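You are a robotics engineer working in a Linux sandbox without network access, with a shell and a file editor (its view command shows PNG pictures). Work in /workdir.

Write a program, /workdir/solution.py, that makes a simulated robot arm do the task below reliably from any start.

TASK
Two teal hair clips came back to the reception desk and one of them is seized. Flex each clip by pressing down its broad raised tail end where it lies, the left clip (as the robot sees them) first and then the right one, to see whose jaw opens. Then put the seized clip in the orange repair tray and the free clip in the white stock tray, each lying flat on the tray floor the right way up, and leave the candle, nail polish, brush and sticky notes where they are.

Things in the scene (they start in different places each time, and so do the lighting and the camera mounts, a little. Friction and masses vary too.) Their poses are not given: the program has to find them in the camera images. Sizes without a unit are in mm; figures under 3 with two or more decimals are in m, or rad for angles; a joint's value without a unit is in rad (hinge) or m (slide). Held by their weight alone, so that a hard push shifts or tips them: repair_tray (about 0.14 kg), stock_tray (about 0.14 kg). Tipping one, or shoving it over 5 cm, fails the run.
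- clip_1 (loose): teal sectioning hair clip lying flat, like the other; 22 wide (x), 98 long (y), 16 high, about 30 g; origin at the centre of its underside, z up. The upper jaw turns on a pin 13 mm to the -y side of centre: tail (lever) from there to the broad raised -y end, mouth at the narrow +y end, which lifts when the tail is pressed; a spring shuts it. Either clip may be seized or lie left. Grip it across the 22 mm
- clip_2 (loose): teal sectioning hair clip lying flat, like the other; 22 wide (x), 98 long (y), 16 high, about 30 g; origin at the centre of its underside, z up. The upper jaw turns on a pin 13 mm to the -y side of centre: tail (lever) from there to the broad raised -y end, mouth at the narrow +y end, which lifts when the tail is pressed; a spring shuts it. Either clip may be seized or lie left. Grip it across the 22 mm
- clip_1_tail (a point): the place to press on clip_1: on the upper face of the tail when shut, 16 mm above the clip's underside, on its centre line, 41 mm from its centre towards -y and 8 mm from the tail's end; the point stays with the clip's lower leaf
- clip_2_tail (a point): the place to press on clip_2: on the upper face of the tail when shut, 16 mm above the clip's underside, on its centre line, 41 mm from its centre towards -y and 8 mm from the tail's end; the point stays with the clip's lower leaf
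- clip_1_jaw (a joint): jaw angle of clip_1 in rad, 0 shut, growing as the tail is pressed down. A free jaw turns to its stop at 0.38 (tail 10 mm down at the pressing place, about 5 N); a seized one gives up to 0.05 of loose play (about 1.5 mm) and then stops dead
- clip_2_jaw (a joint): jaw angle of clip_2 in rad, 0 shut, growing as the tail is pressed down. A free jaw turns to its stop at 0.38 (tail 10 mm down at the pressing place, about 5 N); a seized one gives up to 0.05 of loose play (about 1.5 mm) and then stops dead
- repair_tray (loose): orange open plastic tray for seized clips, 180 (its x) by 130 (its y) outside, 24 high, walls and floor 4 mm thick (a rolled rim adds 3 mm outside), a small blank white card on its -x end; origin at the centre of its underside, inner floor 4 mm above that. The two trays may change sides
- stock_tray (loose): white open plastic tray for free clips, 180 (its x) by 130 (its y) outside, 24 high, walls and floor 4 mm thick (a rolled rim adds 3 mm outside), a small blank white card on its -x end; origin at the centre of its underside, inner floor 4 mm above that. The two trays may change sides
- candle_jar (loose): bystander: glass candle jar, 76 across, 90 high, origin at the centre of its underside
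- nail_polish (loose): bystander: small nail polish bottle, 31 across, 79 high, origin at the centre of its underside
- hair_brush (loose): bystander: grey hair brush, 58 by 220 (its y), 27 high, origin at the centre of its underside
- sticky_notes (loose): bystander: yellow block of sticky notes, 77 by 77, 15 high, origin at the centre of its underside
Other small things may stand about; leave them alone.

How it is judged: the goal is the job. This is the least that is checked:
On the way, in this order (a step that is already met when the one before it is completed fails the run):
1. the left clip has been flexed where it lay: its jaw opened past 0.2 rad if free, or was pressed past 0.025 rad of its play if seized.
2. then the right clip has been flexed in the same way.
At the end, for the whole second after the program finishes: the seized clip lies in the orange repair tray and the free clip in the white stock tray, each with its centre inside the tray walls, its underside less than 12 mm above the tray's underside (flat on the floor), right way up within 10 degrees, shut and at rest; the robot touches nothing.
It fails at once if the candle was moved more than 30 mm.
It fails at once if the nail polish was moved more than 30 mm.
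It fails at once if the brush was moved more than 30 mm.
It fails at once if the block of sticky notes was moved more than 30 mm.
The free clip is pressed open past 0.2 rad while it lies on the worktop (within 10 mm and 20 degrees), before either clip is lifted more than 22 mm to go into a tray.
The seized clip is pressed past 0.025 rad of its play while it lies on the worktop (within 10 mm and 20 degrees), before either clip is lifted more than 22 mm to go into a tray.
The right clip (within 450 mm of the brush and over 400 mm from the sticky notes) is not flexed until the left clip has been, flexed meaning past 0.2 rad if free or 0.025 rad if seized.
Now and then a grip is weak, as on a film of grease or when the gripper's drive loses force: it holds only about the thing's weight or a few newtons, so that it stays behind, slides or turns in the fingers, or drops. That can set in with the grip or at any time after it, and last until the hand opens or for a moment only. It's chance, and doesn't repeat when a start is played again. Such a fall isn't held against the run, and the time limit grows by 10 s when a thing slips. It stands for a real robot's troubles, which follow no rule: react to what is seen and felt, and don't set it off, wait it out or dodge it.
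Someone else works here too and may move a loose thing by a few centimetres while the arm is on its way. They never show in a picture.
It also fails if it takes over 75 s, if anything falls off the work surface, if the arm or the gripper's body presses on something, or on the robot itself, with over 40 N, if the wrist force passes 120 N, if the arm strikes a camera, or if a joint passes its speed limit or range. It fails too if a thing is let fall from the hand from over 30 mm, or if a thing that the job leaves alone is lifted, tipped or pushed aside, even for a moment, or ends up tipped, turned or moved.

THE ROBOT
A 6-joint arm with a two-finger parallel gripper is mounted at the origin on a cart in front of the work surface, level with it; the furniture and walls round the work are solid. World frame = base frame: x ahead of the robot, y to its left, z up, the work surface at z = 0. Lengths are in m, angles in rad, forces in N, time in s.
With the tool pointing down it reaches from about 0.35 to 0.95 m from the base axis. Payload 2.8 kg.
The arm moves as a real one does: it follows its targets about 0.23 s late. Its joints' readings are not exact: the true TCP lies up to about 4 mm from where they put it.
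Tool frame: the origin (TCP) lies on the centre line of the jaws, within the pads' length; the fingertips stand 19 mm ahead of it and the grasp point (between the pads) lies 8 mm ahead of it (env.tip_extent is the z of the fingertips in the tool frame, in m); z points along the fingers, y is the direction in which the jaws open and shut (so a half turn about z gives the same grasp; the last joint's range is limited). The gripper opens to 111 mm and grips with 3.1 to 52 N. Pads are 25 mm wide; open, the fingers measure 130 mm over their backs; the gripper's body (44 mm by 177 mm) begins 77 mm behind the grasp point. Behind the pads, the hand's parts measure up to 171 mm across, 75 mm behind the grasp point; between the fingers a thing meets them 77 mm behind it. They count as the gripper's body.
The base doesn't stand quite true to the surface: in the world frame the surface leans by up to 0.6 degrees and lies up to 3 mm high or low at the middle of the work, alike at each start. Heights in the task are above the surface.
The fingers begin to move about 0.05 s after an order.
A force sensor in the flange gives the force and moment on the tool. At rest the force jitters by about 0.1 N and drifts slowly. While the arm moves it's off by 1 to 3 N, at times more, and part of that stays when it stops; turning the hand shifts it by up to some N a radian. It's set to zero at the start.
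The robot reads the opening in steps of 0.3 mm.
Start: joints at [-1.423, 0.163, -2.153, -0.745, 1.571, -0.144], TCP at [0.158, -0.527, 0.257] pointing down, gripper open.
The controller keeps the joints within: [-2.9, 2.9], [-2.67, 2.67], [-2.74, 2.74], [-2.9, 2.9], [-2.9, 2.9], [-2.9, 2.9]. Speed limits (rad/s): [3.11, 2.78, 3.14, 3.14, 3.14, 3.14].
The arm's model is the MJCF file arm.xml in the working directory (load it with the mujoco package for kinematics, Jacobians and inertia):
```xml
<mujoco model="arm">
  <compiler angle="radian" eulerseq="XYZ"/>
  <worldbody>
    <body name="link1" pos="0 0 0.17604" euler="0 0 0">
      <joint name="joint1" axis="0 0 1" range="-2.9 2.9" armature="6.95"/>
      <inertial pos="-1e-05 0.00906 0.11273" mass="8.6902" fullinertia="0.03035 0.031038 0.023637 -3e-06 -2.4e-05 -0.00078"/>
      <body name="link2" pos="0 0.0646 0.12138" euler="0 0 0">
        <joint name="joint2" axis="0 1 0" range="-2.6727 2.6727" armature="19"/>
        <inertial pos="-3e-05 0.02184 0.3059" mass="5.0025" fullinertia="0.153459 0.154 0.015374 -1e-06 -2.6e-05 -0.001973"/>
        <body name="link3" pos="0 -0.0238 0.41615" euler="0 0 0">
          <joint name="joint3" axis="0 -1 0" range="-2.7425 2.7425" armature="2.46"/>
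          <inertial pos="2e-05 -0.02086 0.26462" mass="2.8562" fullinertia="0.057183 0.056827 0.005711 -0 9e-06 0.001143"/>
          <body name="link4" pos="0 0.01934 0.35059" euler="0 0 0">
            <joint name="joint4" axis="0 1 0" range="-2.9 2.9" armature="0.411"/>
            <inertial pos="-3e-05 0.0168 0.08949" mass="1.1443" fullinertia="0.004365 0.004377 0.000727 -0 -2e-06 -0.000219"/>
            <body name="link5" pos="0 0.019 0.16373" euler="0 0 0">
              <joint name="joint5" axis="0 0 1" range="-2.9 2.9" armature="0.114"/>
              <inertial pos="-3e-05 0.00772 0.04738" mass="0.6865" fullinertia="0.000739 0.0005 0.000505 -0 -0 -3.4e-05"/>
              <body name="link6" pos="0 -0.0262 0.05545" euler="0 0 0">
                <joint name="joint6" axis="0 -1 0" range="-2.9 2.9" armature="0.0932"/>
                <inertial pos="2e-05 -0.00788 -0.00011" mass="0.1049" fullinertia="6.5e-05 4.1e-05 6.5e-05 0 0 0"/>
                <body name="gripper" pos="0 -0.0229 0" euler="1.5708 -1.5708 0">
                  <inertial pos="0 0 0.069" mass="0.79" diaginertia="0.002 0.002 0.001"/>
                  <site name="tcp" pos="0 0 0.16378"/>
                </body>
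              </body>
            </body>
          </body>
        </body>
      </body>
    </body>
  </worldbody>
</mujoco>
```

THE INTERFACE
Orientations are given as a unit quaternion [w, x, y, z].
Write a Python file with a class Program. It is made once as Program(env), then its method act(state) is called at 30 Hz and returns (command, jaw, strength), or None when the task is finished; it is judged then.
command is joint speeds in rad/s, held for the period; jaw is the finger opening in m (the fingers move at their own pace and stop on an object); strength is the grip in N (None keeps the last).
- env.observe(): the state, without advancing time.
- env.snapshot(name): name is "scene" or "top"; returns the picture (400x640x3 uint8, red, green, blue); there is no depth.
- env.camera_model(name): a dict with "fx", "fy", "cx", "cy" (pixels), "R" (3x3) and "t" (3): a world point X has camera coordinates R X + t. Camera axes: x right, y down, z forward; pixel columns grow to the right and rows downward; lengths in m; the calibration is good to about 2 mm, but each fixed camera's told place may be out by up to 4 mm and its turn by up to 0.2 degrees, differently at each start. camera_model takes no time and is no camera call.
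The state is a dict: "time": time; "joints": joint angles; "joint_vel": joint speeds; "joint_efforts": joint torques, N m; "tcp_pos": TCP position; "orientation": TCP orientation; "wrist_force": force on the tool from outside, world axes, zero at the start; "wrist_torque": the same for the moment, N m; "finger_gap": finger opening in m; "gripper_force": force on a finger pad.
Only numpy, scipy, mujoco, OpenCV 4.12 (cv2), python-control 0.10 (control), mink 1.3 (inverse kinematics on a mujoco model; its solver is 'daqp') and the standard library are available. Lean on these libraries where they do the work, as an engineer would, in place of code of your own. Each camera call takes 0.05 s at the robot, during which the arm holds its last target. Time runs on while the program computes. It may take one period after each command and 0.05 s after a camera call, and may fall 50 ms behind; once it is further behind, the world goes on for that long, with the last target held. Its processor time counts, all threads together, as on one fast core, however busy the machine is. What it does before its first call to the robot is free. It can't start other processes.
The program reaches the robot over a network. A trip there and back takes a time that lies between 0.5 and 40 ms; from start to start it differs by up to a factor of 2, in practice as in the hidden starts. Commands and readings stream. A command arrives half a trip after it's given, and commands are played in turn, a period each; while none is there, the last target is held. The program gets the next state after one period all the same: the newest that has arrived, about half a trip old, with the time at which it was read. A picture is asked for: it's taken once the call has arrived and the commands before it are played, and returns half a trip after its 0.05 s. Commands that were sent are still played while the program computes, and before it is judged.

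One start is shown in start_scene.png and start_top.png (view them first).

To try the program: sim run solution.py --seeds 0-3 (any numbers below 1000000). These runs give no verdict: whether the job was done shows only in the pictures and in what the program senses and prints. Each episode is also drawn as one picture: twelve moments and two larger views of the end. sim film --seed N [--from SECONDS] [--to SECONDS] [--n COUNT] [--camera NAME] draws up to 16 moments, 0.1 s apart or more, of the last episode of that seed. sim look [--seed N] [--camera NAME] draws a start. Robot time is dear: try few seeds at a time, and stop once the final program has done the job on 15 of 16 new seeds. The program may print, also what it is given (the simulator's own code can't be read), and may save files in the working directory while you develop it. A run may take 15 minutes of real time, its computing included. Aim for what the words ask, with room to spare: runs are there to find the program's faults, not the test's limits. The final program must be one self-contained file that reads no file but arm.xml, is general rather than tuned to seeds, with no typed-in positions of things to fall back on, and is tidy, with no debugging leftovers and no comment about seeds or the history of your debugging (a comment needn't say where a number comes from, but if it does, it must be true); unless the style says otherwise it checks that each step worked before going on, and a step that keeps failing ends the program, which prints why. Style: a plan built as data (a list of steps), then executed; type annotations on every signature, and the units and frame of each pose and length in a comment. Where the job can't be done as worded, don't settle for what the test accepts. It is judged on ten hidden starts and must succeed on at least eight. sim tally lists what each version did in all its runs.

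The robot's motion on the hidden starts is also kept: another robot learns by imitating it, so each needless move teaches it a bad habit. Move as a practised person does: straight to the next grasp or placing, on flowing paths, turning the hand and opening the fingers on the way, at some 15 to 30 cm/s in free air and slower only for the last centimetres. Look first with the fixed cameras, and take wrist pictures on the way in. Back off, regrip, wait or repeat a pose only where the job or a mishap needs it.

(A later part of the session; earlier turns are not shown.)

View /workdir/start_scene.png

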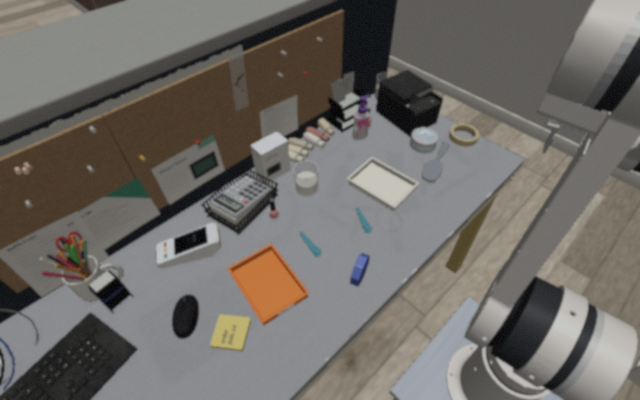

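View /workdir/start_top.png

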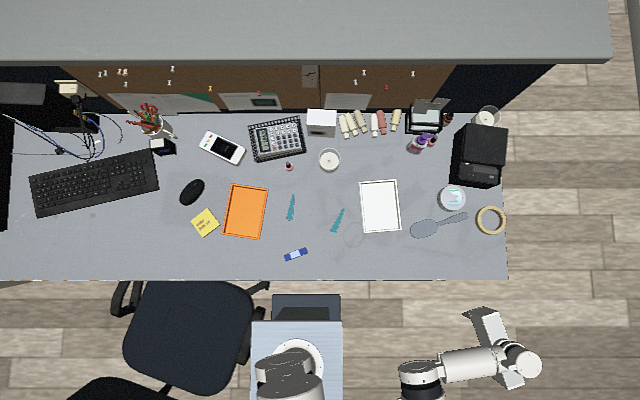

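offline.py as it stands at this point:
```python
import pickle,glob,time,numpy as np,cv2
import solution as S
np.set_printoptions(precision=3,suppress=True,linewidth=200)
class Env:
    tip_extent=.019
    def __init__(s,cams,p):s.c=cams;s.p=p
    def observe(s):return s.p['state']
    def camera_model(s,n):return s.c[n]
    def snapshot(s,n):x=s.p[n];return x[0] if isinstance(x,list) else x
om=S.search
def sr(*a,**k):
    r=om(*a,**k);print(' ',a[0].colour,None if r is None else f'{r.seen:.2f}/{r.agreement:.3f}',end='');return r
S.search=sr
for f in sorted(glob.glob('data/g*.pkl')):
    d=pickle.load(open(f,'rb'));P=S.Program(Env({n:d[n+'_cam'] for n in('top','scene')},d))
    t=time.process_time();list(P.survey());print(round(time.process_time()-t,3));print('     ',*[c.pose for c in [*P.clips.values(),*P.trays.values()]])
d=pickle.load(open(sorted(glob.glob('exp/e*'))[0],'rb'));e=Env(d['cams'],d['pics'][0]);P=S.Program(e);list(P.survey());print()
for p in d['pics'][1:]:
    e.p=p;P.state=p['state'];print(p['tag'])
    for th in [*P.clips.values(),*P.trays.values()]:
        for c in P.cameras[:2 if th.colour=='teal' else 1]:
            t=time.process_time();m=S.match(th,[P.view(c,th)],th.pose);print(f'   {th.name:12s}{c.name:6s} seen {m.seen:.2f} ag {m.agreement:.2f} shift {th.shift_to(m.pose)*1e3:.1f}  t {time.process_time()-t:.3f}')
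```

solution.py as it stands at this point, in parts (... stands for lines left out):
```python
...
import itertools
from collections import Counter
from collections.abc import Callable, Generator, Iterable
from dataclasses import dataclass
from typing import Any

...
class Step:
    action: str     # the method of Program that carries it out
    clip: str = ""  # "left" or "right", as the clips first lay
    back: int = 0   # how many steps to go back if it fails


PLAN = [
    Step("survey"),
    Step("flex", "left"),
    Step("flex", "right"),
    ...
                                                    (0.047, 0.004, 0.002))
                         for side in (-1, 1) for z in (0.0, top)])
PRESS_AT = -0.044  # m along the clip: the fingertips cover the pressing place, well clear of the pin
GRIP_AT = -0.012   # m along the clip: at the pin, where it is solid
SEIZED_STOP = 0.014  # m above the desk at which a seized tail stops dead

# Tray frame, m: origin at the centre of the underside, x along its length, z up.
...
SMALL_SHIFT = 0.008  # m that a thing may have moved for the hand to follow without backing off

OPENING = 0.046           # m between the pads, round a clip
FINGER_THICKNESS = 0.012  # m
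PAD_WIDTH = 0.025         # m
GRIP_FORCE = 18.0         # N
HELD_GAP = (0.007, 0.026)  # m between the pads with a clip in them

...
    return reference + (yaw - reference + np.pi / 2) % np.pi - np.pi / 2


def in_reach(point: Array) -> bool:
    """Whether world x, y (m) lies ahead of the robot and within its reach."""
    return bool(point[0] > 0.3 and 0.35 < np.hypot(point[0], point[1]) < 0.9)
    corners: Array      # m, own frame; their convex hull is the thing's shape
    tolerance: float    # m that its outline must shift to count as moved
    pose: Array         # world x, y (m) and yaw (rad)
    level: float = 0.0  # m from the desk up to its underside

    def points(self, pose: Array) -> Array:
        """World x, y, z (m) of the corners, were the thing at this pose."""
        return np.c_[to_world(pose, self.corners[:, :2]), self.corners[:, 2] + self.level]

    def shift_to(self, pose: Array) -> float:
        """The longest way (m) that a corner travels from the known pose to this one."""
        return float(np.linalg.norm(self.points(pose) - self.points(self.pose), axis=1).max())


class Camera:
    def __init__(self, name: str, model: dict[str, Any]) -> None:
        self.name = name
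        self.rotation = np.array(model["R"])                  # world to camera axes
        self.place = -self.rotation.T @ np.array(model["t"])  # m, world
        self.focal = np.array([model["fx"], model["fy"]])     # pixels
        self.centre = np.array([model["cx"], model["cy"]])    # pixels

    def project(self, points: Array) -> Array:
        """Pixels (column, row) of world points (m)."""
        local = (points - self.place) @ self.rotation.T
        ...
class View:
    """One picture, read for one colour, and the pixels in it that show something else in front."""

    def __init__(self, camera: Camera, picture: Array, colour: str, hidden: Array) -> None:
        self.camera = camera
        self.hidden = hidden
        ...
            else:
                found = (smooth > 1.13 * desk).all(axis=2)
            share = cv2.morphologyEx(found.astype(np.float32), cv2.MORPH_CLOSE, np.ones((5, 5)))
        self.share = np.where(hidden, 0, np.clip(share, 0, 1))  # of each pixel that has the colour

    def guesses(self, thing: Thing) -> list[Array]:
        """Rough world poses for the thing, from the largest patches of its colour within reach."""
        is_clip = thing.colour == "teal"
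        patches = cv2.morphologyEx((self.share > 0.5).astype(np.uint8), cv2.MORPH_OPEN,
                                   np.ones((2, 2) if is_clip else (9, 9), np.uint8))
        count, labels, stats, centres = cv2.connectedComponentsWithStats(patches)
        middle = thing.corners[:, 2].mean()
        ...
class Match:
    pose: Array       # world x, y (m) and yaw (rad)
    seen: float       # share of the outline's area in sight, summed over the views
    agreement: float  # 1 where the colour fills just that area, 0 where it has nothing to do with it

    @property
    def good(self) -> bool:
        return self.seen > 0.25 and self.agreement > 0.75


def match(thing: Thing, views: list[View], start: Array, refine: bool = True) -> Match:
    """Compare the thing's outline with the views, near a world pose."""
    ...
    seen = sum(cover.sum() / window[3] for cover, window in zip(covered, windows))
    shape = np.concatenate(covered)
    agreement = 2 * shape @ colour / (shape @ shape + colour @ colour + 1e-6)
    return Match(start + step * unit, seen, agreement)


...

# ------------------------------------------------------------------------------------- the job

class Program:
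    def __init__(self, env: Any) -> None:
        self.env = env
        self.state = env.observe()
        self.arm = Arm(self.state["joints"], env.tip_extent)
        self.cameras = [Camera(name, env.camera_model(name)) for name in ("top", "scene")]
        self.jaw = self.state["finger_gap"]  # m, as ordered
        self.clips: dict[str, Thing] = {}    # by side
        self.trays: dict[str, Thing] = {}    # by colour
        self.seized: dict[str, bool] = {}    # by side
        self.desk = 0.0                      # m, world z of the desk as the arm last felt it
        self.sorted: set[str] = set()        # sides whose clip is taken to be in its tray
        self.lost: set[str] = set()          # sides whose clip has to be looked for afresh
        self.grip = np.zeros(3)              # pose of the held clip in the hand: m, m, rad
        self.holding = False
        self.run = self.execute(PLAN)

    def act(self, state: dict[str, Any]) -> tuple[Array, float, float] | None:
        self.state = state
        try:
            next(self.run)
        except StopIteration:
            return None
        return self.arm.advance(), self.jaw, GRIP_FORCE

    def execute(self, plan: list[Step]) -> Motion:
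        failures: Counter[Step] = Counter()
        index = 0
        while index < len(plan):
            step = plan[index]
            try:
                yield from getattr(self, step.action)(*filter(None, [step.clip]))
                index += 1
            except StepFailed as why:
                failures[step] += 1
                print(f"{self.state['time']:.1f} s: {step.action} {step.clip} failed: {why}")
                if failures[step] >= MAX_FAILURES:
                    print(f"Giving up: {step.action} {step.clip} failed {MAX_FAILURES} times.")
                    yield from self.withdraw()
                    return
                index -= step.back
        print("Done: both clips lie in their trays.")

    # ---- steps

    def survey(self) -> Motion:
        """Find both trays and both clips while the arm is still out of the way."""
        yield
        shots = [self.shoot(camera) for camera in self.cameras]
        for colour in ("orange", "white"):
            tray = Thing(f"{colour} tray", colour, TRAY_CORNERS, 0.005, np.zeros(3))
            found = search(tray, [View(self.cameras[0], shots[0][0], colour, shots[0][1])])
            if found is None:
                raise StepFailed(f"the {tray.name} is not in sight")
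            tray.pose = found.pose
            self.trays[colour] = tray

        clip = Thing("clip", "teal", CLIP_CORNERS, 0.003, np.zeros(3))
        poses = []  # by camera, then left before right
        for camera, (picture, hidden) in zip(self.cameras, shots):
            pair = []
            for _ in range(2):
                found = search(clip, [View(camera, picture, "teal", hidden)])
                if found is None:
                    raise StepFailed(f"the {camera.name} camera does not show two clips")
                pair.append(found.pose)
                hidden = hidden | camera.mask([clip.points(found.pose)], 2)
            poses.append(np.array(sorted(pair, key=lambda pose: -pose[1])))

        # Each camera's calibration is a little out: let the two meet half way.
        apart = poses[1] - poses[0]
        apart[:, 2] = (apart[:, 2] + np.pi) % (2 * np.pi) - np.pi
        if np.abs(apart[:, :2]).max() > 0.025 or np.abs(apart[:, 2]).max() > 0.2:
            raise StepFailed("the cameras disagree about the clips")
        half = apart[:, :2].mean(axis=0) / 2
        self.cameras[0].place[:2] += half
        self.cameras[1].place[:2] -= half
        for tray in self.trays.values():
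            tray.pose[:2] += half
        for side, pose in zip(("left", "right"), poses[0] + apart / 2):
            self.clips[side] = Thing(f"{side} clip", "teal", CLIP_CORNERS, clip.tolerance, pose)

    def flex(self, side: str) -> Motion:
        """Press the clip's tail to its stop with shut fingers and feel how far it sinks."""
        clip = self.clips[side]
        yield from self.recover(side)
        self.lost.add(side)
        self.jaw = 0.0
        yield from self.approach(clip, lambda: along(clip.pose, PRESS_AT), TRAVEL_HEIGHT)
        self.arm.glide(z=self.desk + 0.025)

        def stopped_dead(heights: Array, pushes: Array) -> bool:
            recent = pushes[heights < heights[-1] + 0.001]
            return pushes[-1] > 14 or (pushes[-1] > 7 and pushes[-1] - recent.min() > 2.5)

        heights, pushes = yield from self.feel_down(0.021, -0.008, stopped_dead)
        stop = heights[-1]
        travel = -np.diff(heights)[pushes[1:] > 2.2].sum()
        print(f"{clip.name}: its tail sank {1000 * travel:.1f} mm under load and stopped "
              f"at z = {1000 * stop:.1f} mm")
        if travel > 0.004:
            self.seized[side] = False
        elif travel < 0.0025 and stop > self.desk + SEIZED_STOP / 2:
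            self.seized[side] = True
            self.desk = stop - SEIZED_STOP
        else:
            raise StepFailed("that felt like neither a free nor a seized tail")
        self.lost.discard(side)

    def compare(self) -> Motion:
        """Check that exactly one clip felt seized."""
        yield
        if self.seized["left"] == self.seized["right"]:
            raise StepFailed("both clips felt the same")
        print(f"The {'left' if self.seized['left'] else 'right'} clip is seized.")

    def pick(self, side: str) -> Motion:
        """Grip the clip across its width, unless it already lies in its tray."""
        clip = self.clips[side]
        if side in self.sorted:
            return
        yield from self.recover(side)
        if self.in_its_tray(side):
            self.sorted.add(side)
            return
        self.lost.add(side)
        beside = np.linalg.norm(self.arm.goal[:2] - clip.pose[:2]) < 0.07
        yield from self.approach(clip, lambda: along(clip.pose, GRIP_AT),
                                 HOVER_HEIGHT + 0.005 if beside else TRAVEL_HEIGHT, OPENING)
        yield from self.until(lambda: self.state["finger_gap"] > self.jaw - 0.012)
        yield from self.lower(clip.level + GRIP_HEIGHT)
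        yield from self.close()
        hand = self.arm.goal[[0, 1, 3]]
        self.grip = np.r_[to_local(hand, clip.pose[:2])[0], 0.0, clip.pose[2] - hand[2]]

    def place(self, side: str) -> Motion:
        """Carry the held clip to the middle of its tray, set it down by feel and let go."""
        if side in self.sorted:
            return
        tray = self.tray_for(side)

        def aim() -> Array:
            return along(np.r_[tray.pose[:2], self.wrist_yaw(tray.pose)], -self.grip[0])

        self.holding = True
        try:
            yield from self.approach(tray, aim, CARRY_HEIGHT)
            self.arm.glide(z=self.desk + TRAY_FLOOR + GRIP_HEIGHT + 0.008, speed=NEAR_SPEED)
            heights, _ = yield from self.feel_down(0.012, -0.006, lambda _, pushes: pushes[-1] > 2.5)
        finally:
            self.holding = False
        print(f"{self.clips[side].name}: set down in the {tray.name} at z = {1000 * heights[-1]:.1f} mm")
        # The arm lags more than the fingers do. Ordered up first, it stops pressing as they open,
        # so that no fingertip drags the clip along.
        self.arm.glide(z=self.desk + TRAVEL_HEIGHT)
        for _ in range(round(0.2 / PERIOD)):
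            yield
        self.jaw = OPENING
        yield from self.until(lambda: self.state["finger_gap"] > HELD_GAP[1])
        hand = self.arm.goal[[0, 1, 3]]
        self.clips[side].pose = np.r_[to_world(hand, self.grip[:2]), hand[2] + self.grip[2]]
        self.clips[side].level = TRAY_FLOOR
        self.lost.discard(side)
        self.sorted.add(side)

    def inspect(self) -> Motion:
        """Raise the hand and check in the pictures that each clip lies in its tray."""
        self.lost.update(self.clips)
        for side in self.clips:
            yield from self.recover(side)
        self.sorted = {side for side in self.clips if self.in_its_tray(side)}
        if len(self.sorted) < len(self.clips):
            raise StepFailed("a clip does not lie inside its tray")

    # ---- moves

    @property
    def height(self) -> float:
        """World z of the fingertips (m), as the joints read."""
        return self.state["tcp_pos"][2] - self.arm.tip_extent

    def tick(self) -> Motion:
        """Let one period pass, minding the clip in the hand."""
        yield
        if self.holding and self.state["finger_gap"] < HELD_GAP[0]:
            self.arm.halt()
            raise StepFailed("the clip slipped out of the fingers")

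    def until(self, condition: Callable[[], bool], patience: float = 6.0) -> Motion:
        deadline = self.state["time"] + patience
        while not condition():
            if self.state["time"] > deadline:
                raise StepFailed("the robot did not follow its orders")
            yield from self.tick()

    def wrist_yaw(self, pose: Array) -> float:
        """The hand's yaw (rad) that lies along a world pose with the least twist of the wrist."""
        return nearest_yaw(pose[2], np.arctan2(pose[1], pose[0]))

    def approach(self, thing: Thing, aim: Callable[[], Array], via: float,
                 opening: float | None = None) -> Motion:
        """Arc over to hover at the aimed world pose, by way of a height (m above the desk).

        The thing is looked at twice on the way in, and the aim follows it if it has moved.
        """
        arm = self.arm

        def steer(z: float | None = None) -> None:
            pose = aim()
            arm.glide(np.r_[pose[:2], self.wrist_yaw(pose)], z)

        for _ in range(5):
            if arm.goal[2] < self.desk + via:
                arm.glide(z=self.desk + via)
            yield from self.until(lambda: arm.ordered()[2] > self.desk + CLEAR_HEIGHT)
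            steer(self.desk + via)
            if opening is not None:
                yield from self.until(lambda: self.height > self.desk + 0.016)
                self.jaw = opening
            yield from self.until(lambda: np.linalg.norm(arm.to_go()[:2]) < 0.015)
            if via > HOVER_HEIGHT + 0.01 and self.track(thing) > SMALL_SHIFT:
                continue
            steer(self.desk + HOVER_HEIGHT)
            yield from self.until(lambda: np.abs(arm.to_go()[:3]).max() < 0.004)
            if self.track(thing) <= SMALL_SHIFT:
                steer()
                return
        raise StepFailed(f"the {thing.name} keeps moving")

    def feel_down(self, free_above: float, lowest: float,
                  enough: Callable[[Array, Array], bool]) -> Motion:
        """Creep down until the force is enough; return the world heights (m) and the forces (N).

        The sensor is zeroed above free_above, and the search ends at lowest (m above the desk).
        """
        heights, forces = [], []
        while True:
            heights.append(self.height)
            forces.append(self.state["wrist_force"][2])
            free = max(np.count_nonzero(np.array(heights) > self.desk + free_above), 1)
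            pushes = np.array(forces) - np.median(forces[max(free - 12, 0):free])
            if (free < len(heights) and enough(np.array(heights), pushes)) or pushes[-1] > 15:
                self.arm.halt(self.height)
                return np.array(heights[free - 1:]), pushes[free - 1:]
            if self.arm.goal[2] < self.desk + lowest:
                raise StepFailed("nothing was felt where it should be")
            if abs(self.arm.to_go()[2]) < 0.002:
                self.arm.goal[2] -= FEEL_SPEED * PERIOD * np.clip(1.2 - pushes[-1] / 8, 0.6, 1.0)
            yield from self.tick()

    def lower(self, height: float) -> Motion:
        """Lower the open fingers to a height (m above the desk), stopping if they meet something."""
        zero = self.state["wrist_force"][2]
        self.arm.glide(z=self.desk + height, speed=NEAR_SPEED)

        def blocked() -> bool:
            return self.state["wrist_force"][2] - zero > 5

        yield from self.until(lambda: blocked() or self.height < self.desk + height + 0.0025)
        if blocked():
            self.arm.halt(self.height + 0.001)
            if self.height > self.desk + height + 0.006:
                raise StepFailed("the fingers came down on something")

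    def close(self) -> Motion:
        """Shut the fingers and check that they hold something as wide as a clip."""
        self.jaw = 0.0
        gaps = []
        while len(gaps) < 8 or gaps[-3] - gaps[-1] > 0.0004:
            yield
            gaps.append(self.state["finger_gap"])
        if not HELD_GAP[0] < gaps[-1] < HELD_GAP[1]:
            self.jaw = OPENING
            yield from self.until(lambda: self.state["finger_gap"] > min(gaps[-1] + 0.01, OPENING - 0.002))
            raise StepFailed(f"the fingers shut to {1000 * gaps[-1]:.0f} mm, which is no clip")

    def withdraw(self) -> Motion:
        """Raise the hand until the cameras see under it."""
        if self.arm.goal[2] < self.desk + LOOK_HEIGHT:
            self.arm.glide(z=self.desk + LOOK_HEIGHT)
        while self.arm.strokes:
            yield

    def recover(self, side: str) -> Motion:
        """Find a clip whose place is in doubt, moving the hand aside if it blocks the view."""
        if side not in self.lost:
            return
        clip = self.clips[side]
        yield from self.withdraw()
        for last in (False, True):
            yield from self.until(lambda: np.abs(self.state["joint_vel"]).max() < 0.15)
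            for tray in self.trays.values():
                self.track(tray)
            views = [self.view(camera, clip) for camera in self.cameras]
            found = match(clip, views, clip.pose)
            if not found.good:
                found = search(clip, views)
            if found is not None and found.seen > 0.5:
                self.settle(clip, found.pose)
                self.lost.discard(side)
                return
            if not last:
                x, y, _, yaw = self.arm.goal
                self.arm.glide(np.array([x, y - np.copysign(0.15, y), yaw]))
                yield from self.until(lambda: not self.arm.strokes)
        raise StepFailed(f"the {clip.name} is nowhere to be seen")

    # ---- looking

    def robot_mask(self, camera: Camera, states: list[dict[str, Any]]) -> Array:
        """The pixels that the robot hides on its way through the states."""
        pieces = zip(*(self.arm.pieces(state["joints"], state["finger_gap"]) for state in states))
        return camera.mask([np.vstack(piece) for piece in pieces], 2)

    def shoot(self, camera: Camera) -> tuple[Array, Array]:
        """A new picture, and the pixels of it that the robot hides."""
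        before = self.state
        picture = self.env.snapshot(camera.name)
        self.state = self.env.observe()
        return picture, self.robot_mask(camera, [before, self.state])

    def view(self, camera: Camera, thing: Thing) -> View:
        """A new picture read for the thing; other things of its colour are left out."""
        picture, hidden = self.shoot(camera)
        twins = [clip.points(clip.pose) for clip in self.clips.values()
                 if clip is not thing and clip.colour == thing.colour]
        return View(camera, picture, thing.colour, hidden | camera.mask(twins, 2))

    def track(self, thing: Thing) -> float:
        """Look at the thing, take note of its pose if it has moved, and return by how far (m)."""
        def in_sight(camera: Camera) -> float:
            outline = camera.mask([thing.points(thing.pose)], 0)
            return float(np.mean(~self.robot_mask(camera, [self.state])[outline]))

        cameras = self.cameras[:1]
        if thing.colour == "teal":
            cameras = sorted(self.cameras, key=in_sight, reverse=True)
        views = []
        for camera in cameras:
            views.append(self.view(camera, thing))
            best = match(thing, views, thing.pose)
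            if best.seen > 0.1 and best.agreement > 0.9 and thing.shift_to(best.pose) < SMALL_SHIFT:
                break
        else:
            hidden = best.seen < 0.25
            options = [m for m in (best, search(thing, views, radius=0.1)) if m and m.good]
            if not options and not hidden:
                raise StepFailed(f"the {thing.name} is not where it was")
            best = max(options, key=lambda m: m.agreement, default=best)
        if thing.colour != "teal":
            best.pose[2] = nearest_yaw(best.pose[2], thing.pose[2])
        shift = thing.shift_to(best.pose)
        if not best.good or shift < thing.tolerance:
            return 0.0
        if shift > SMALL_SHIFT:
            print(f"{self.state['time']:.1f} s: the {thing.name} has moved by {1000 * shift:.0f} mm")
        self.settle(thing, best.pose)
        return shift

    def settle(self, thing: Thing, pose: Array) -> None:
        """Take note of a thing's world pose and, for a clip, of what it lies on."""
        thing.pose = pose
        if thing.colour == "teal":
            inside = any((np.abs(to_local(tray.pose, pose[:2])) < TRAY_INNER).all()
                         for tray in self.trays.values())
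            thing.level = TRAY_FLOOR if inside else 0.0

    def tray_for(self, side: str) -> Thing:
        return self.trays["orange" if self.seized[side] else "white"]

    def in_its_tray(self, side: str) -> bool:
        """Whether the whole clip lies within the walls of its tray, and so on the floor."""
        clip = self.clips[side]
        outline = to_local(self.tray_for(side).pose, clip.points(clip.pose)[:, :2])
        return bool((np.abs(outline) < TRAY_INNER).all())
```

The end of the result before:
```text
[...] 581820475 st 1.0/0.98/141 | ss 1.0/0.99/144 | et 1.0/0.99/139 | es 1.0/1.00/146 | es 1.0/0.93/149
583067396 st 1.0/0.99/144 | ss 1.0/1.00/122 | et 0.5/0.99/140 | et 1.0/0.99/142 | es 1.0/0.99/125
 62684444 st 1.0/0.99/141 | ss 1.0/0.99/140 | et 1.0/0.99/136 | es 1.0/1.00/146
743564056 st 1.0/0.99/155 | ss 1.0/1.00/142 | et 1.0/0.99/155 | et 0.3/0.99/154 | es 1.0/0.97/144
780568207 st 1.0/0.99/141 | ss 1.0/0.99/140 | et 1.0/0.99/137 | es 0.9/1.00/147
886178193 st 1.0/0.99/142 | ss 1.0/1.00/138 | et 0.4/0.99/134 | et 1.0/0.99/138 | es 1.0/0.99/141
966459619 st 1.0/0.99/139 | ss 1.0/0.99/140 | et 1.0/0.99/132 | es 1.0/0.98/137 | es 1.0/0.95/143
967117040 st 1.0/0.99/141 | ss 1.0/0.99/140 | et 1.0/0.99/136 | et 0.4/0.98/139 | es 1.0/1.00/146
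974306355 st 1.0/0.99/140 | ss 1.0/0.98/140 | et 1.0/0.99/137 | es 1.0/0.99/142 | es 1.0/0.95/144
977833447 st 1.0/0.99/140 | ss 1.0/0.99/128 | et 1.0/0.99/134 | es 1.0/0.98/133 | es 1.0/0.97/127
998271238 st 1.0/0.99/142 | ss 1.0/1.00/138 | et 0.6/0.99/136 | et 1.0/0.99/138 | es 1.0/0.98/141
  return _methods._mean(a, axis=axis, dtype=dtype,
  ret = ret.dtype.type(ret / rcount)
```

```bash
cd /workdir; python - <<'E'
s=open('solution.py').read()
def rep(a,b):
    global s
    assert s.count(a)==1,a
    s=s.replace(a,b)
rep('GRIP_AT = -0.012   # m along the clip: at the pin, where it is solid','GRIP_AT = -0.004   # m along the clip: the pads span both its pin and its centre\nGRIP_WIDTH = 0.018  # m across the clip there')
rep('FINGER_THICKNESS = 0.012  # m','FINGER_THICKNESS = 0.0095  # m')
rep('''    level: float = 0.0  # m from the desk up to its underside
''','''    level: float = 0.0  # m from the desk up to its underside
    lost: bool = False  # whether it has to be looked for afresh
''')
rep('''        return float(np.linalg.norm(self.points(pose) - self.points(self.pose), axis=1).max())
''','''        return float(np.linalg.norm(self.points(pose) - self.points(self.pose), axis=1).max())

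    def distance(self, points: Array) -> float:
        """How near (m) world x, y points come to a clip, or to a tray's walls; negative within."""
        local = np.abs(to_local(self.pose, points))
        outside = (local - self.corners[:, :2].max(axis=0, initial=0)).max(axis=1)
        if self.colour != "teal":
            outside = np.maximum(outside, (TRAY_INNER - local).min(axis=1))
        return float(outside.min())
'''.replace('self.corners[:, :2].max(axis=0, initial=0)','self.corners[:, :2].max(axis=0)'))
rep('''        self.centre = np.array([model["cx"], model["cy"]])    # pixels
''','''        self.centre = np.array([model["cx"], model["cy"]])    # pixels
        self.flat_shade = 1.0  # how bright a clip that lies flat looks in this camera
''')
rep('''        self.share = np.where(hidden, 0, np.clip(share, 0, 1))  # of each pixel that has the colour
''','''        self.share = np.where(hidden, 0, np.clip(share, 0, 1))  # of each pixel that has the colour
        self.green = green

    def shades(self, points: Array) -> Array:
        """The brightness of each coloured pixel inside the convex hull of world points (m)."""
        return self.green[self.camera.mask([points], 0) & (self.share > 0.6)]
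''')
rep('''    agreement: float  # 1 where the colour fills just that area, 0 where it has nothing to do with it

    @property
    def good(self) -> bool:
        return self.seen > 0.25 and self.agreement > 0.75
''','''    agreement: float  # 1 where the colour fills just that area, 0 where it has nothing to do with it
    strength: float   # 1 where the colour is seen in full

    @property
    def good(self) -> bool:
        return self.seen > 0.25 and self.agreement > 0.75 and self.strength > 0.75
''')
rep('return Match(start + step * unit, seen, agreement)','return Match(start + step * unit, seen, agreement, colour.max(initial=0.0))')
a=s.index('class Program:')
s=s[:a]+'''class Program:
    def __init__(self, env: Any) -> None:
        self.env = env
        self.state = env.observe()
        self.arm = Arm(self.state["joints"], env.tip_extent)
        self.cameras = [Camera(name, env.camera_model(name)) for name in ("top", "scene")]
        self.jaw = self.state["finger_gap"]  # m, as ordered
        self.desk = 0.0                      # m, world z of the desk; felt under the seized clip
        self.clips: dict[str, Thing] = {}    # by side
        self.trays: dict[str, Thing] = {}    # by colour
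        self.seized: dict[str, bool] = {}    # by side
        self.sorted: set[str] = set()        # sides whose clip has been put in its tray
        self.held: Thing | None = None
        self.grip = np.zeros(3)              # pose of the held clip in the hand's frame: m, m, rad
        self.run = self.execute(PLAN)

    def act(self, state: dict[str, Any]) -> tuple[Array, float, float] | None:
        self.state = state
        try:
            next(self.run)
        except StopIteration:
            return None
        return self.arm.advance(), self.jaw, GRIP_FORCE

    def execute(self, plan: list[Step]) -> Motion:
        failures: Counter[Step] = Counter()
        index = 0
        while index < len(plan):
            step = plan[index]
            try:
                action = getattr(self, step.action)
                yield from action(step.clip) if step.clip else action()
                index += 1
            except StepFailed as why:
                failures[step] += 1
                print(f"{self.state['time']:.1f} s: '{step}' failed: {why}")
                if failures[step] >= MAX_FAILURES:
                    print(f"Giving up: '{step}' failed {MAX_FAILURES} times.")
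                    yield from self.withdraw()
                    return
                index -= step.back
        print("Done: both clips lie in their trays.")

    # ---- steps

    def survey(self) -> Motion:
        """Find both trays and both clips while the arm is still out of the way."""
        yield
        shots = [self.shoot(camera) for camera in self.cameras]
        for colour in ("orange", "white"):
            tray = Thing(f"{colour} tray", colour, TRAY_CORNERS, 0.005, np.zeros(3))
            found = search(tray, [View(self.cameras[0], *shots[0], colour)])
            if found is None:
                raise StepFailed(f"the {tray.name} is not in sight")
            self.trays[colour] = replace(tray, pose=found.pose)

        clip = Thing("clip", "teal", CLIP_CORNERS, 0.003, np.zeros(3))
        poses = []  # by camera, then left before right
        for camera, (picture, hidden) in zip(self.cameras, shots):
            pair = []
            for _ in range(2):
                view = View(camera, picture, hidden, "teal")
                found = search(clip, [view])
                if found is None:
                    raise StepFailed(f"the {camera.name} camera does not show two clips")
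                pair.append(found.pose)
                camera.flat_shade = np.median(view.shades(clip.points(found.pose)))
                hidden = hidden | camera.mask([clip.points(found.pose)], 2)
            poses.append(np.array(sorted(pair, key=lambda pose: -pose[1])))

        # Each camera's calibration is a little out: let the two meet half way.
        apart = poses[1] - poses[0]
        apart[:, 2] = (apart[:, 2] + np.pi) % (2 * np.pi) - np.pi
        if np.abs(apart[:, :2]).max() > 0.025 or np.abs(apart[:, 2]).max() > 0.2:
            raise StepFailed("the cameras disagree about the clips")
        half = apart[:, :2].mean(axis=0) / 2
        self.cameras[0].place[:2] += half
        self.cameras[1].place[:2] -= half
        for tray in self.trays.values():
            tray.pose[:2] += half
        for side, pose in zip(("left", "right"), poses[0] + apart / 2):
            self.clips[side] = replace(clip, name=f"{side} clip", pose=pose)

    def flex(self, side: str) -> Motion:
        """Press the clip's tail to its stop with shut fingers and feel how far it sinks."""
        clip = self.clips[side]
        yield from self.find(clip)
        self.jaw = 0.0
        yield from self.approach(clip, lambda: along(clip.pose, PRESS_AT), TRAVEL_HEIGHT)
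        if side == "left":
            self.track(self.clips["right"])  # in full view now, but not once the hand is near it
        self.arm.glide(z=self.desk + 0.025)

        def stopped_dead(heights: Array, pushes: Array) -> bool:
            recent = pushes[heights < heights[-1] + 0.001]
            return pushes[-1] > 7 and pushes[-1] - recent.min() > 2.5

        clip.lost = True  # until the feel of it shows that it was there
        heights, pushes = yield from self.feel_down(0.021, stopped_dead)
        stop = heights[-1]
        travel = -np.diff(heights)[pushes[1:] > 2.2].sum()  # m against the spring
        print(f"{clip.name}: its tail sank {1000 * travel:.1f} mm under load and stopped "
              f"at z = {1000 * stop:.1f} mm")
        if travel > 0.004:
            self.seized[side] = False
        elif travel < 0.0025 and stop > self.desk + SEIZED_STOP / 2:
            self.seized[side] = True
            self.desk = stop - SEIZED_STOP
        else:
            raise StepFailed("that felt like neither a free nor a seized tail")
        clip.lost = False

    def compare(self) -> Motion:
        """Check that exactly one clip felt seized."""
        yield
        if self.seized["left"] == self.seized["right"]:
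            raise StepFailed("both clips felt the same")
        print(f"The {'left' if self.seized['left'] else 'right'} clip is seized.")

    def pick(self, side: str) -> Motion:
        """Grip the clip across its width, unless it is held already or lies in its tray."""
        clip = self.clips[side]
        if self.held is clip or side in self.sorted:
            return
        yield from self.find(clip)
        if self.in_its_tray(side):
            self.sorted.add(side)
            return
        if self.best_grip(clip)[1] < 0.003:
            yield from self.drag_clear(clip)
            yield from self.find(clip)
        beside = np.linalg.norm(self.arm.goal[:2] - clip.pose[:2]) < 0.06
        yield from self.approach(clip, lambda: self.best_grip(clip)[0],
                                 HOVER_HEIGHT + 0.005 if beside else TRAVEL_HEIGHT, OPENING)
        clip.lost = True  # until it has been set down
        yield from self.until(lambda: self.state["finger_gap"] > OPENING - 0.012)
        tight = self.best_grip(clip)[1] < ROOM_TO_SPARE
        yield from self.lower(clip.level + GRIP_HEIGHT, NEAR_SPEED / 3 if tight else NEAR_SPEED)
        yield from self.close()
        self.held = clip
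        hand = self.arm.goal[[0, 1, 3]]
        self.grip = np.r_[to_local(hand, clip.pose[:2])[0], 0.0, clip.pose[2] - hand[2]]

    def place(self, side: str) -> Motion:
        """Carry the held clip to the middle of its tray, set it down by feel and let go."""
        if side in self.sorted:
            return
        clip, tray = self.clips[side], self.tray_for(side)
        picked_at = self.arm.goal[[0, 1, 3]]

        def aim() -> Array:
            return along(np.r_[tray.pose[:2], wrist_yaw(tray.pose)], -self.grip[0])

        def check_hold() -> Motion:
            yield from self.until(lambda: self.height > self.desk + TRAY_HEIGHT + 0.006)
            if self.hangs_askew(clip):
                self.arm.halt()
                self.arm.glide(picked_at)
                yield from self.until(lambda: not self.arm.strokes)
                yield from self.set_down(clip, clip.level)
                clip.lost = True
                raise StepFailed("the clip turned in the fingers and was put back")

        yield from self.approach(tray, aim, CARRY_HEIGHT, on_the_way=check_hold)
        yield from self.set_down(clip, TRAY_FLOOR)
        print(f"{clip.name}: put in the {tray.name}")
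        self.sorted.add(side)

    def inspect(self) -> Motion:
        """Raise the hand and check in the pictures that each clip lies flat in its tray."""
        for clip in self.clips.values():
            clip.lost = True
            yield from self.find(clip)
        self.sorted = {side for side in self.clips if self.in_its_tray(side)}
        if len(self.sorted) < len(self.clips):
            raise StepFailed("a clip does not lie inside its tray")

    # ---- moves

    @property
    def height(self) -> float:
        """World z of the fingertips (m), as the joints read."""
        return self.state["tcp_pos"][2] - self.arm.tip_extent

    def tick(self) -> Motion:
        """Let one period pass, minding the clip in the hand."""
        yield
        if self.held and self.state["finger_gap"] < HELD_GAP[0]:
            self.held = None
            self.arm.halt()
            raise StepFailed("the clip slipped out of the fingers")

    def until(self, condition: Callable[[], bool], patience: float = 6.0) -> Motion:
        """Carry on with the moves under way until the condition holds, for at most patience (s)."""
        deadline = self.state["time"] + patience
        while not condition():
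            if self.state["time"] > deadline:
                raise StepFailed("the robot did not follow its orders")
            yield from self.tick()

    def approach(self, thing: Thing, aim: Callable[[], Array], via: float,
                 opening: float | None = None,
                 on_the_way: Callable[[], Motion] | None = None) -> Motion:
        """Arc over to hover at the aimed world pose, by way of a height (m above the desk).

        The fingers go to the opening (m) as the hand leaves. The thing is looked at on the way
        in, and the aim follows it if it has moved.
        """
        arm = self.arm

        def steer(z: float | None = None) -> None:
            pose = aim()
            arm.glide(np.r_[pose[:2], wrist_yaw(pose)], z)

        def stayed() -> bool:
            shift = self.track(thing)
            if thing.lost:
                raise StepFailed(f"the {thing.name} is not where it was")
            return shift <= SMALL_SHIFT

        for attempt in range(5):
            if arm.goal[2] < self.desk + via:
                arm.glide(z=self.desk + via)
            yield from self.until(lambda: arm.ordered()[2] > self.desk + CLEAR_HEIGHT)
            steer(self.desk + via)
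            if opening is not None:
                yield from self.until(lambda: self.height > self.desk + 0.016)
                self.jaw = opening
            if on_the_way is not None and attempt == 0:
                yield from on_the_way()
            yield from self.until(lambda: np.linalg.norm(arm.to_go()[:2]) < 0.015)
            if via > HOVER_HEIGHT + 0.01 and not stayed():
                continue
            steer(self.desk + HOVER_HEIGHT)
            yield from self.until(lambda: np.abs(arm.to_go()[:3]).max() < 0.004)
            if stayed():
                steer()
                return
        raise StepFailed(f"the {thing.name} keeps moving")

    def feel_down(self, free_above: float, enough: Callable[[Array, Array], bool]) -> Motion:
        """Creep down until the force is enough; return the world heights (m) and the forces (N).

        Forces count from what the sensor read just above free_above (m above the desk).
        """
        heights, forces = [], []
        while True:
            heights.append(self.height)
            forces.append(self.state["wrist_force"][2])
            free = max(np.count_nonzero(np.array(heights) > self.desk + free_above), 1)
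            pushes = np.array(forces) - np.median(forces[max(free - 12, 0):free])
            if pushes[-1] > MAX_PUSH or (free < len(heights) and enough(np.array(heights), pushes)):
                self.arm.halt(self.height)
                return np.array(heights[free - 1:]), pushes[free - 1:]
            if self.arm.goal[2] < self.desk - 0.008:
                raise StepFailed("nothing was felt where it should be")
            if abs(self.arm.to_go()[2]) < 0.002:
                self.arm.goal[2] -= FEEL_SPEED * PERIOD * np.clip(1.2 - pushes[-1] / 8, 0.6, 1.0)
            yield from self.tick()

    def lower(self, height: float, speed: float) -> Motion:
        """Lower the open fingers to a height (m above the desk) at a speed (m/s), unless blocked."""
        zero = self.state["wrist_force"][2]
        self.arm.glide(z=self.desk + height, speed=speed)

        def blocked() -> bool:
            return self.state["wrist_force"][2] - zero > 5

        yield from self.until(lambda: blocked() or self.height < self.desk + height + 0.0025)
        if blocked():
            self.arm.halt(self.height + 0.001)
            if self.height > self.desk + height + 0.006:
                raise StepFailed("the fingers came down on something")

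    def close(self) -> Motion:
        """Shut the fingers and check that they firmly hold something as wide as a clip."""
        self.jaw = 0.0
        gaps = []
        while len(gaps) < 8 or gaps[-3] - gaps[-1] > 0.0004:
            yield
            gaps.append(self.state["finger_gap"])
        force = self.state["gripper_force"]
        if not HELD_GAP[0] < gaps[-1] < HELD_GAP[1] or force < GRIP_FORCE / 4:
            self.jaw = OPENING
            yield from self.until(lambda: self.state["finger_gap"] > HELD_GAP[1])
            raise StepFailed(f"no good hold: {1000 * gaps[-1]:.0f} mm wide with {force:.1f} N")

    def set_down(self, clip: Thing, level: float) -> Motion:
        """Lower the held clip onto a floor at a level (m above the desk), let go and start up."""
        expected = self.desk + level + GRIP_HEIGHT

        def landed(heights: Array, pushes: Array) -> bool:
            # A clip that has tilted touches early, and is pressed level.
            return pushes[-1] > (2.5 if heights[-1] < expected + 0.005 else 8)

        self.arm.glide(z=expected + 0.008, speed=NEAR_SPEED)
        yield from self.feel_down(level + GRIP_HEIGHT + 0.006, landed)
        self.held = None
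        hand = self.arm.goal[[0, 1, 3]]
        clip.pose = np.r_[to_world(hand, self.grip[:2]), hand[2] + self.grip[2]]
        clip.level = level

        # The arm lags more than the fingers do. Ordered up first, it stops pressing as they open,
        # so that no fingertip drags the clip along.
        self.arm.glide(z=self.desk + TRAVEL_HEIGHT)
        for _ in range(round(0.2 / PERIOD)):
            yield
        self.jaw = OPENING
        yield from self.until(lambda: self.state["finger_gap"] > HELD_GAP[1])

    def drag_clear(self, clip: Thing) -> Motion:
        """Slide a clip sideways under the shut fingertips, away from what it lies against."""
        def sideways(distance: float) -> Array:
            return np.r_[to_world(clip.pose, np.array([DRAG_AT, distance])), clip.pose[2]]

        print(f"{self.state['time']:.1f} s: no room for a finger beside the {clip.name}")
        way = max((-1, 1), key=lambda sign: self.room(clip, sideways(sign * 0.02), 0.0))
        self.jaw = 0.0
        yield from self.approach(clip, lambda: sideways(way * 0.005), TRAVEL_HEIGHT)
        clip.lost = True
        yield from self.feel_down(0.027, lambda _, pushes: pushes[-1] > 3)
        end = sideways(way * 0.035)
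        self.arm.glide(np.r_[end[:2], self.arm.goal[3]], self.height - 0.001, NEAR_SPEED)
        yield from self.until(lambda: not self.arm.strokes)

    def withdraw(self) -> Motion:
        """Raise the hand until the cameras see under it."""
        if self.arm.goal[2] < self.desk + LOOK_HEIGHT:
            self.arm.glide(z=self.desk + LOOK_HEIGHT)
        while self.arm.strokes:
            yield

    def find(self, clip: Thing) -> Motion:
        """Find a clip whose place is in doubt, moving the hand aside if it blocks the view."""
        if not clip.lost:
            return
        yield from self.withdraw()
        for last in (False, True):
            yield from self.until(lambda: np.abs(self.state["joint_vel"]).max() < 0.15)
            for tray in self.trays.values():
                self.track(tray)
            views = [self.view(camera, clip) for camera in self.cameras]
            options = [m for m in (match(clip, views, clip.pose), search(clip, views)) if m and m.good]
            found = max(options, key=lambda m: m.agreement, default=None)
            if found is not None and found.seen > 0.7:
                self.settle(clip, found.pose)
                shades = [view.shades(clip.points(clip.pose)) / view.camera.flat_shade for view in views]
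                if np.median(np.concatenate(shades)) < 0.85:  # its flank is darker than its top
                    raise StepFailed(f"the {clip.name} lies on its side and can't be righted")
                clip.lost = False
                return
            if not last:
                x, y, _, yaw = self.arm.goal
                self.arm.glide(np.array([x, y - np.copysign(0.15, y), yaw]))
                yield from self.until(lambda: not self.arm.strokes)
        raise StepFailed(f"the {clip.name} is nowhere to be seen")

    # ---- looking

    def robot_mask(self, camera: Camera, states: list[dict[str, Any]]) -> Array:
        """The pixels that the robot hides on its way through the states."""
        pieces = zip(*(self.arm.pieces(state["joints"], state["finger_gap"]) for state in states))
        return camera.mask([np.vstack(piece) for piece in pieces], 2)

    def shoot(self, camera: Camera) -> tuple[Array, Array]:
        """A new picture, and the pixels of it that the robot hides."""
        before = self.state
        picture = self.env.snapshot(camera.name)
        self.state = self.env.observe()
        return picture, self.robot_mask(camera, [before, self.state])

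    def view(self, camera: Camera, thing: Thing) -> View:
        """A new picture read for the thing; other things of its colour are left out."""
        picture, hidden = self.shoot(camera)
        twins = [clip.points(clip.pose) for clip in self.clips.values()
                 if clip is not thing and clip.colour == thing.colour]
        return View(camera, picture, hidden | camera.mask(twins, 3), thing.colour)

    def track(self, thing: Thing) -> float:
        """Look at the thing, take note of its pose if it has moved, and return by how far (m)."""
        def in_sight(camera: Camera) -> float:
            outline = camera.mask([thing.points(thing.pose)], 0)
            return float(np.mean(~self.robot_mask(camera, [self.state])[outline]))

        cameras = self.cameras[:1]
        if thing.colour == "teal":
            cameras = sorted(self.cameras, key=in_sight, reverse=True)
        views = []
        for camera in cameras:
            views.append(self.view(camera, thing))
            best = match(thing, views, thing.pose)
            if best.seen > 0.1 and best.agreement > 0.9 and thing.shift_to(best.pose) < SMALL_SHIFT:
                thing.lost = False
                break
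        else:
            options = [m for m in (best, search(thing, views, radius=0.1)) if m and m.good]
            thing.lost = not options and best.seen > 0.25  # its place is in sight, and empty
            best = max(options, key=lambda m: m.agreement, default=best)
        if thing.colour != "teal":
            best.pose[2] = nearest_yaw(best.pose[2], thing.pose[2])
        shift = thing.shift_to(best.pose)
        if not best.good or shift < thing.tolerance:
            return 0.0
        if shift > SMALL_SHIFT:
            print(f"{self.state['time']:.1f} s: the {thing.name} has moved by {1000 * shift:.0f} mm")
        self.settle(thing, best.pose)
        return shift

    def hangs_askew(self, clip: Thing) -> bool:
        """Whether the held clip shows anywhere but level between the fingertips."""
        def held_points() -> Array:
            orientation = mink.SO3(np.array(self.state["orientation"]))
            hand = np.r_[self.state["tcp_pos"][:2], orientation.compute_yaw_radians()]
            pose = np.r_[to_world(hand, self.grip[:2]), hand[2] + self.grip[2]]
            return replace(clip, level=self.height - GRIP_HEIGHT).points(pose)

        camera = self.cameras[1]
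        before = held_points()
        view = self.view(camera, clip)
        level = np.vstack([before, held_points()])
        below = camera.mask([np.vstack([level, level - (0, 0, 0.04)])], 3)
        return np.count_nonzero(view.share[below & ~camera.mask([level], 3)] > 0.6) > 12

    def settle(self, thing: Thing, pose: Array) -> None:
        """Take note of a thing's world pose and, for a clip, of what it lies on."""
        thing.pose = pose
        if thing.colour == "teal":
            inside = any((np.abs(to_local(tray.pose, pose[:2])) < TRAY_INNER).all()
                         for tray in self.trays.values())
            thing.level = TRAY_FLOOR if inside else 0.0

    # ---- reasoning

    def tray_for(self, side: str) -> Thing:
        return self.trays["orange" if self.seized[side] else "white"]

    def in_its_tray(self, side: str) -> bool:
        """Whether the whole clip lies within the walls of its tray, and so on the floor."""
        clip = self.clips[side]
        outline = to_local(self.tray_for(side).pose, clip.points(clip.pose)[:, :2])
        return bool((np.abs(outline) < TRAY_INNER + 0.002).all())

    def room(self, clip: Thing, hand: Array, gap: float) -> float:
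        """How far (m) the fingers, at a world pose and a gap (m), keep from all but the clip."""
        across = gap / 2 + np.linspace(0, FINGER_THICKNESS, 4)
        fingers = box(np.linspace(-PAD_WIDTH / 2, PAD_WIDTH / 2, 6), np.r_[-across, across], [0])
        points = to_world(hand, fingers[:, :2])
        return min(thing.distance(points) for thing in (*self.trays.values(), *self.clips.values())
                   if thing is not clip)

    def best_grip(self, clip: Thing) -> tuple[Array, float]:
        """The world pose round the clip that leaves the open fingers most room, and that room (m)."""
        options = []
        for offset in sorted(np.linspace(-0.01, 0.01, 11), key=abs):
            hand = np.r_[to_world(clip.pose, np.array([GRIP_AT, offset])), clip.pose[2]]
            to_clip = (OPENING - GRIP_WIDTH) / 2 - abs(offset)
            options.append((hand, min(to_clip, self.room(clip, hand, OPENING), ROOM_TO_SPARE)))
        return max(options, key=lambda option: option[1])
'''
rep('picture: Array, colour: str, hidden: Array)','picture: Array, hidden: Array, colour: str)')
rep('import dataclass','import dataclass, replace')
rep('''    back: int = 0   # how many steps to go back if it fails
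''','''    back: int = 0   # how many steps to go back if it fails

    def __str__(self) -> str:
        return f"{self.action} {self.clip}".strip()
''')
rep('''def in_reach(''','''def wrist_yaw(pose: Array) -> float:
    """The hand's yaw (rad) that lies along a world pose with the least twist of the wrist."""
    return nearest_yaw(pose[2], np.arctan2(pose[1], pose[0]))


def in_reach(''')
rep('SEIZED_STOP = 0.014 ','DRAG_AT = -0.008   # m along the clip: on top of its pin\nSEIZED_STOP = 0.014 ')
rep('GRIP_FORCE = 18.0 ','ROOM_TO_SPARE = 0.008     # m round a finger that needs no special care\nMAX_PUSH = 14.0           # N at which any feeling move stops\nGRIP_FORCE = 18.0 ')
open('solution.py','w').write(s)
E
cat > held.py <<'E'
E
sed -i 's/s.holding/s.held/' droptail.py
cat >> devtail.py <<'E'
    def hangs_askew(s,clip):
        o=np.count_nonzero
        r=super().hangs_askew(clip); print(f"   [{s.state['time']:.1f} askew {r} h {(s.height-s.desk)*1e3:.0f}]"); return r
E
OMP_NUM_THREADS=1 python offline.py | head -4
(cat solution.py devtail.py; echo 'DIST=[(.1,.03),(.028,.035),(.04,.025),(.1,.03)]'; cat droptail.py) > drop.py; sim run drop.py --seeds 16,17,20 | grep -v drawn
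```

```text
  orange 1.00/0.989  white 1.00/0.978  teal 1.00/0.974  teal 1.00/0.972  teal 1.00/0.998  teal 1.01/0.9970.147
      [0.502 0.015 5.843] [ 0.539 -0.105  6.039] [0.55  0.184 2.999] [ 0.582 -0.3    3.018]
  orange 1.00/0.989  white 1.00/0.987  teal 1.00/0.970  teal 1.00/0.973  teal 1.01/0.997  teal 1.00/0.9950.149
      [0.529 0.033 6.118] [ 0.534 -0.141  6.132] [0.588 0.169 2.973] [ 0.582 -0.3    0.146]
seed 16: ran (39.44 s, 0.33 s of it while the program computed)
  peaks (forces smoothed over 0.04 s; joint_speed as a share of its limit): {'wrist_N': 16.37, 'joint_speed': 0.29}; upsets: ['clip_1 was moved 20 mm at 2.0 s']
  printed:
    log 360723771
    3.7 s: the right clip has moved by 21 mm
       [3.7 settle right clip d=[20.   4.4] dyaw=0.3]
    left clip: its tail sank 0.5 mm under load and stopped at z = 11.7 mm
    right clip: its tail sank 7.2 mm under load and stopped at z = 4.0 mm
    The left clip is seized.
       [11.4 gap 17.7 F 16.9 h 3.1]
       [12.0 askew False h 39]
       [12.8 TEST let go right D=0.1 d=0.125]
    13.1 s: 'place right' failed: the clip slipped out of the fingers
       [14.2 settle right clip d=[-89.4 208.7] dyaw=40.1]
    14.2 s: no room for a finger beside the right clip
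       [19.3 settle right clip d=[-0.2 21.5] dyaw=-16.0]
       [22.4 gap 17.5 F 17.9 h 2.7]
       [23.0 askew False h 39]
    right clip: put in the white tray
       [28.2 gap 17.7 F 17.6 h 3.1]
       [28.8 askew False h 38]
       [29.7 TEST let go left D=0.03 d=0.058]
    30.1 s: 'place left' failed: the clip slipped out of the fingers
       [31.1 settle left clip d=[ -52.8 -239.6] dyaw=-12.7]
       [33.5 gap 23.2 F 22.6 h 5.1]
       [34.1 askew False h 38]
    34.4 s: the orange tray has moved by 31 mm
    left clip: put in the orange tray
       [37.9 settle left clip d=[-1.1 11.5] dyaw=1.2]
       [38.1 settle right clip d=[1.  3.7] dyaw=2.7]
    Done: both clips lie in their trays.
seed 17: ran (21.48 s, 0.27 s of it while the program computed)
  peaks (forces smoothed over 0.04 s; joint_speed as a share of its limit): {'wrist_N': 18.29, 'joint_speed': 0.25}
  printed:
    log 418816273
    left clip: its tail sank 0.4 mm under load and stopped at z = 11.5 mm
    right clip: its tail sank 6.3 mm under load and stopped at z = 5.0 mm
    The left clip is seized.
       [11.3 gap 17.5 F 18.0 h 3.3]
       [11.9 askew False h 38]
       [12.6 TEST let go right D=0.1 d=0.127]
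    13.0 s: 'place right' failed: the clip slipped out of the fingers
    15.4 s: 'pick right' failed: the right clip is nowhere to be seen
    17.0 s: 'pick right' failed: the right clip is nowhere to be seen
    18.6 s: 'pick right' failed: the right clip is nowhere to be seen
    20.2 s: 'pick right' failed: the right clip is nowhere to be seen
    Giving up: 'pick right' failed 4 times.
seed 20: ran (48.38 s, 0.67 s of it while the program computed)
  peaks (forces smoothed over 0.04 s; joint_speed as a share of its limit): {'wrist_N': 31.63, 'joint_speed': 0.34}; upsets: ['clip_1 was moved 26 mm at 2.0 s']
  printed:
    log 796806923
    3.6 s: the right clip has moved by 27 mm
       [3.6 settle right clip d=[-16.5  20.5] dyaw=0.4]
    left clip: its tail sank 0.7 mm under load and stopped at z = 11.5 mm
    right clip: its tail sank 7.2 mm under load and stopped at z = 4.4 mm
    The left clip is seized.
       [11.2 gap 17.5 F 16.8 h 3.1]
       [11.8 askew False h 41]
       [12.6 TEST let go right D=0.04 d=0.068]
    13.0 s: 'place right' failed: the clip slipped out of the fingers
       [14.1 settle right clip d=[107.3 189.3] dyaw=-5.9]
    14.1 s: no room for a finger beside the right clip
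       [19.3 settle right clip d=[ -0.  -24.2] dyaw=12.9]
       [21.3 gap 17.2 F 17.9 h 3.1]
       [22.0 askew False h 38]
    right clip: put in the white tray
       [27.2 gap 17.2 F 17.9 h 3.1]
       [27.8 askew False h 38]
       [28.8 TEST let go left D=0.025 d=0.050]
    29.1 s: 'place left' failed: the clip slipped out of the fingers
       [30.2 settle left clip d=[  11.9 -232.6] dyaw=6.6]
       [33.5 gap 22.7 F 19.2 h 5.4]
       [34.1 askew False h 38]
    34.4 s: the orange tray has moved by 38 mm
    34.8 s: the orange tray has moved by 51 mm
    35.3 s: the orange tray has moved by 46 mm
    35.4 s: 'place left' failed: the clip slipped out of the fingers
       [36.5 settle left clip d=[ -14.1 -124.2] dyaw=-3.5]
    36.5 s: no room for a finger beside the left clip
    41.1 s: the orange tray has moved by 14 mm
       [41.3 settle left clip d=[ 2.1 20.6] dyaw=-11.9]
       [43.4 gap 16.7 F 29.0 h 4.3]
       [44.1 askew False h 40]
    left clip: put in the orange tray
       [46.7 settle left clip d=[  2.3 -21.8] dyaw=11.6]
       [47.0 settle right clip d=[ 0.2 -0.5] dyaw=1.1]
    Done: both clips lie in their trays.
3 run
```

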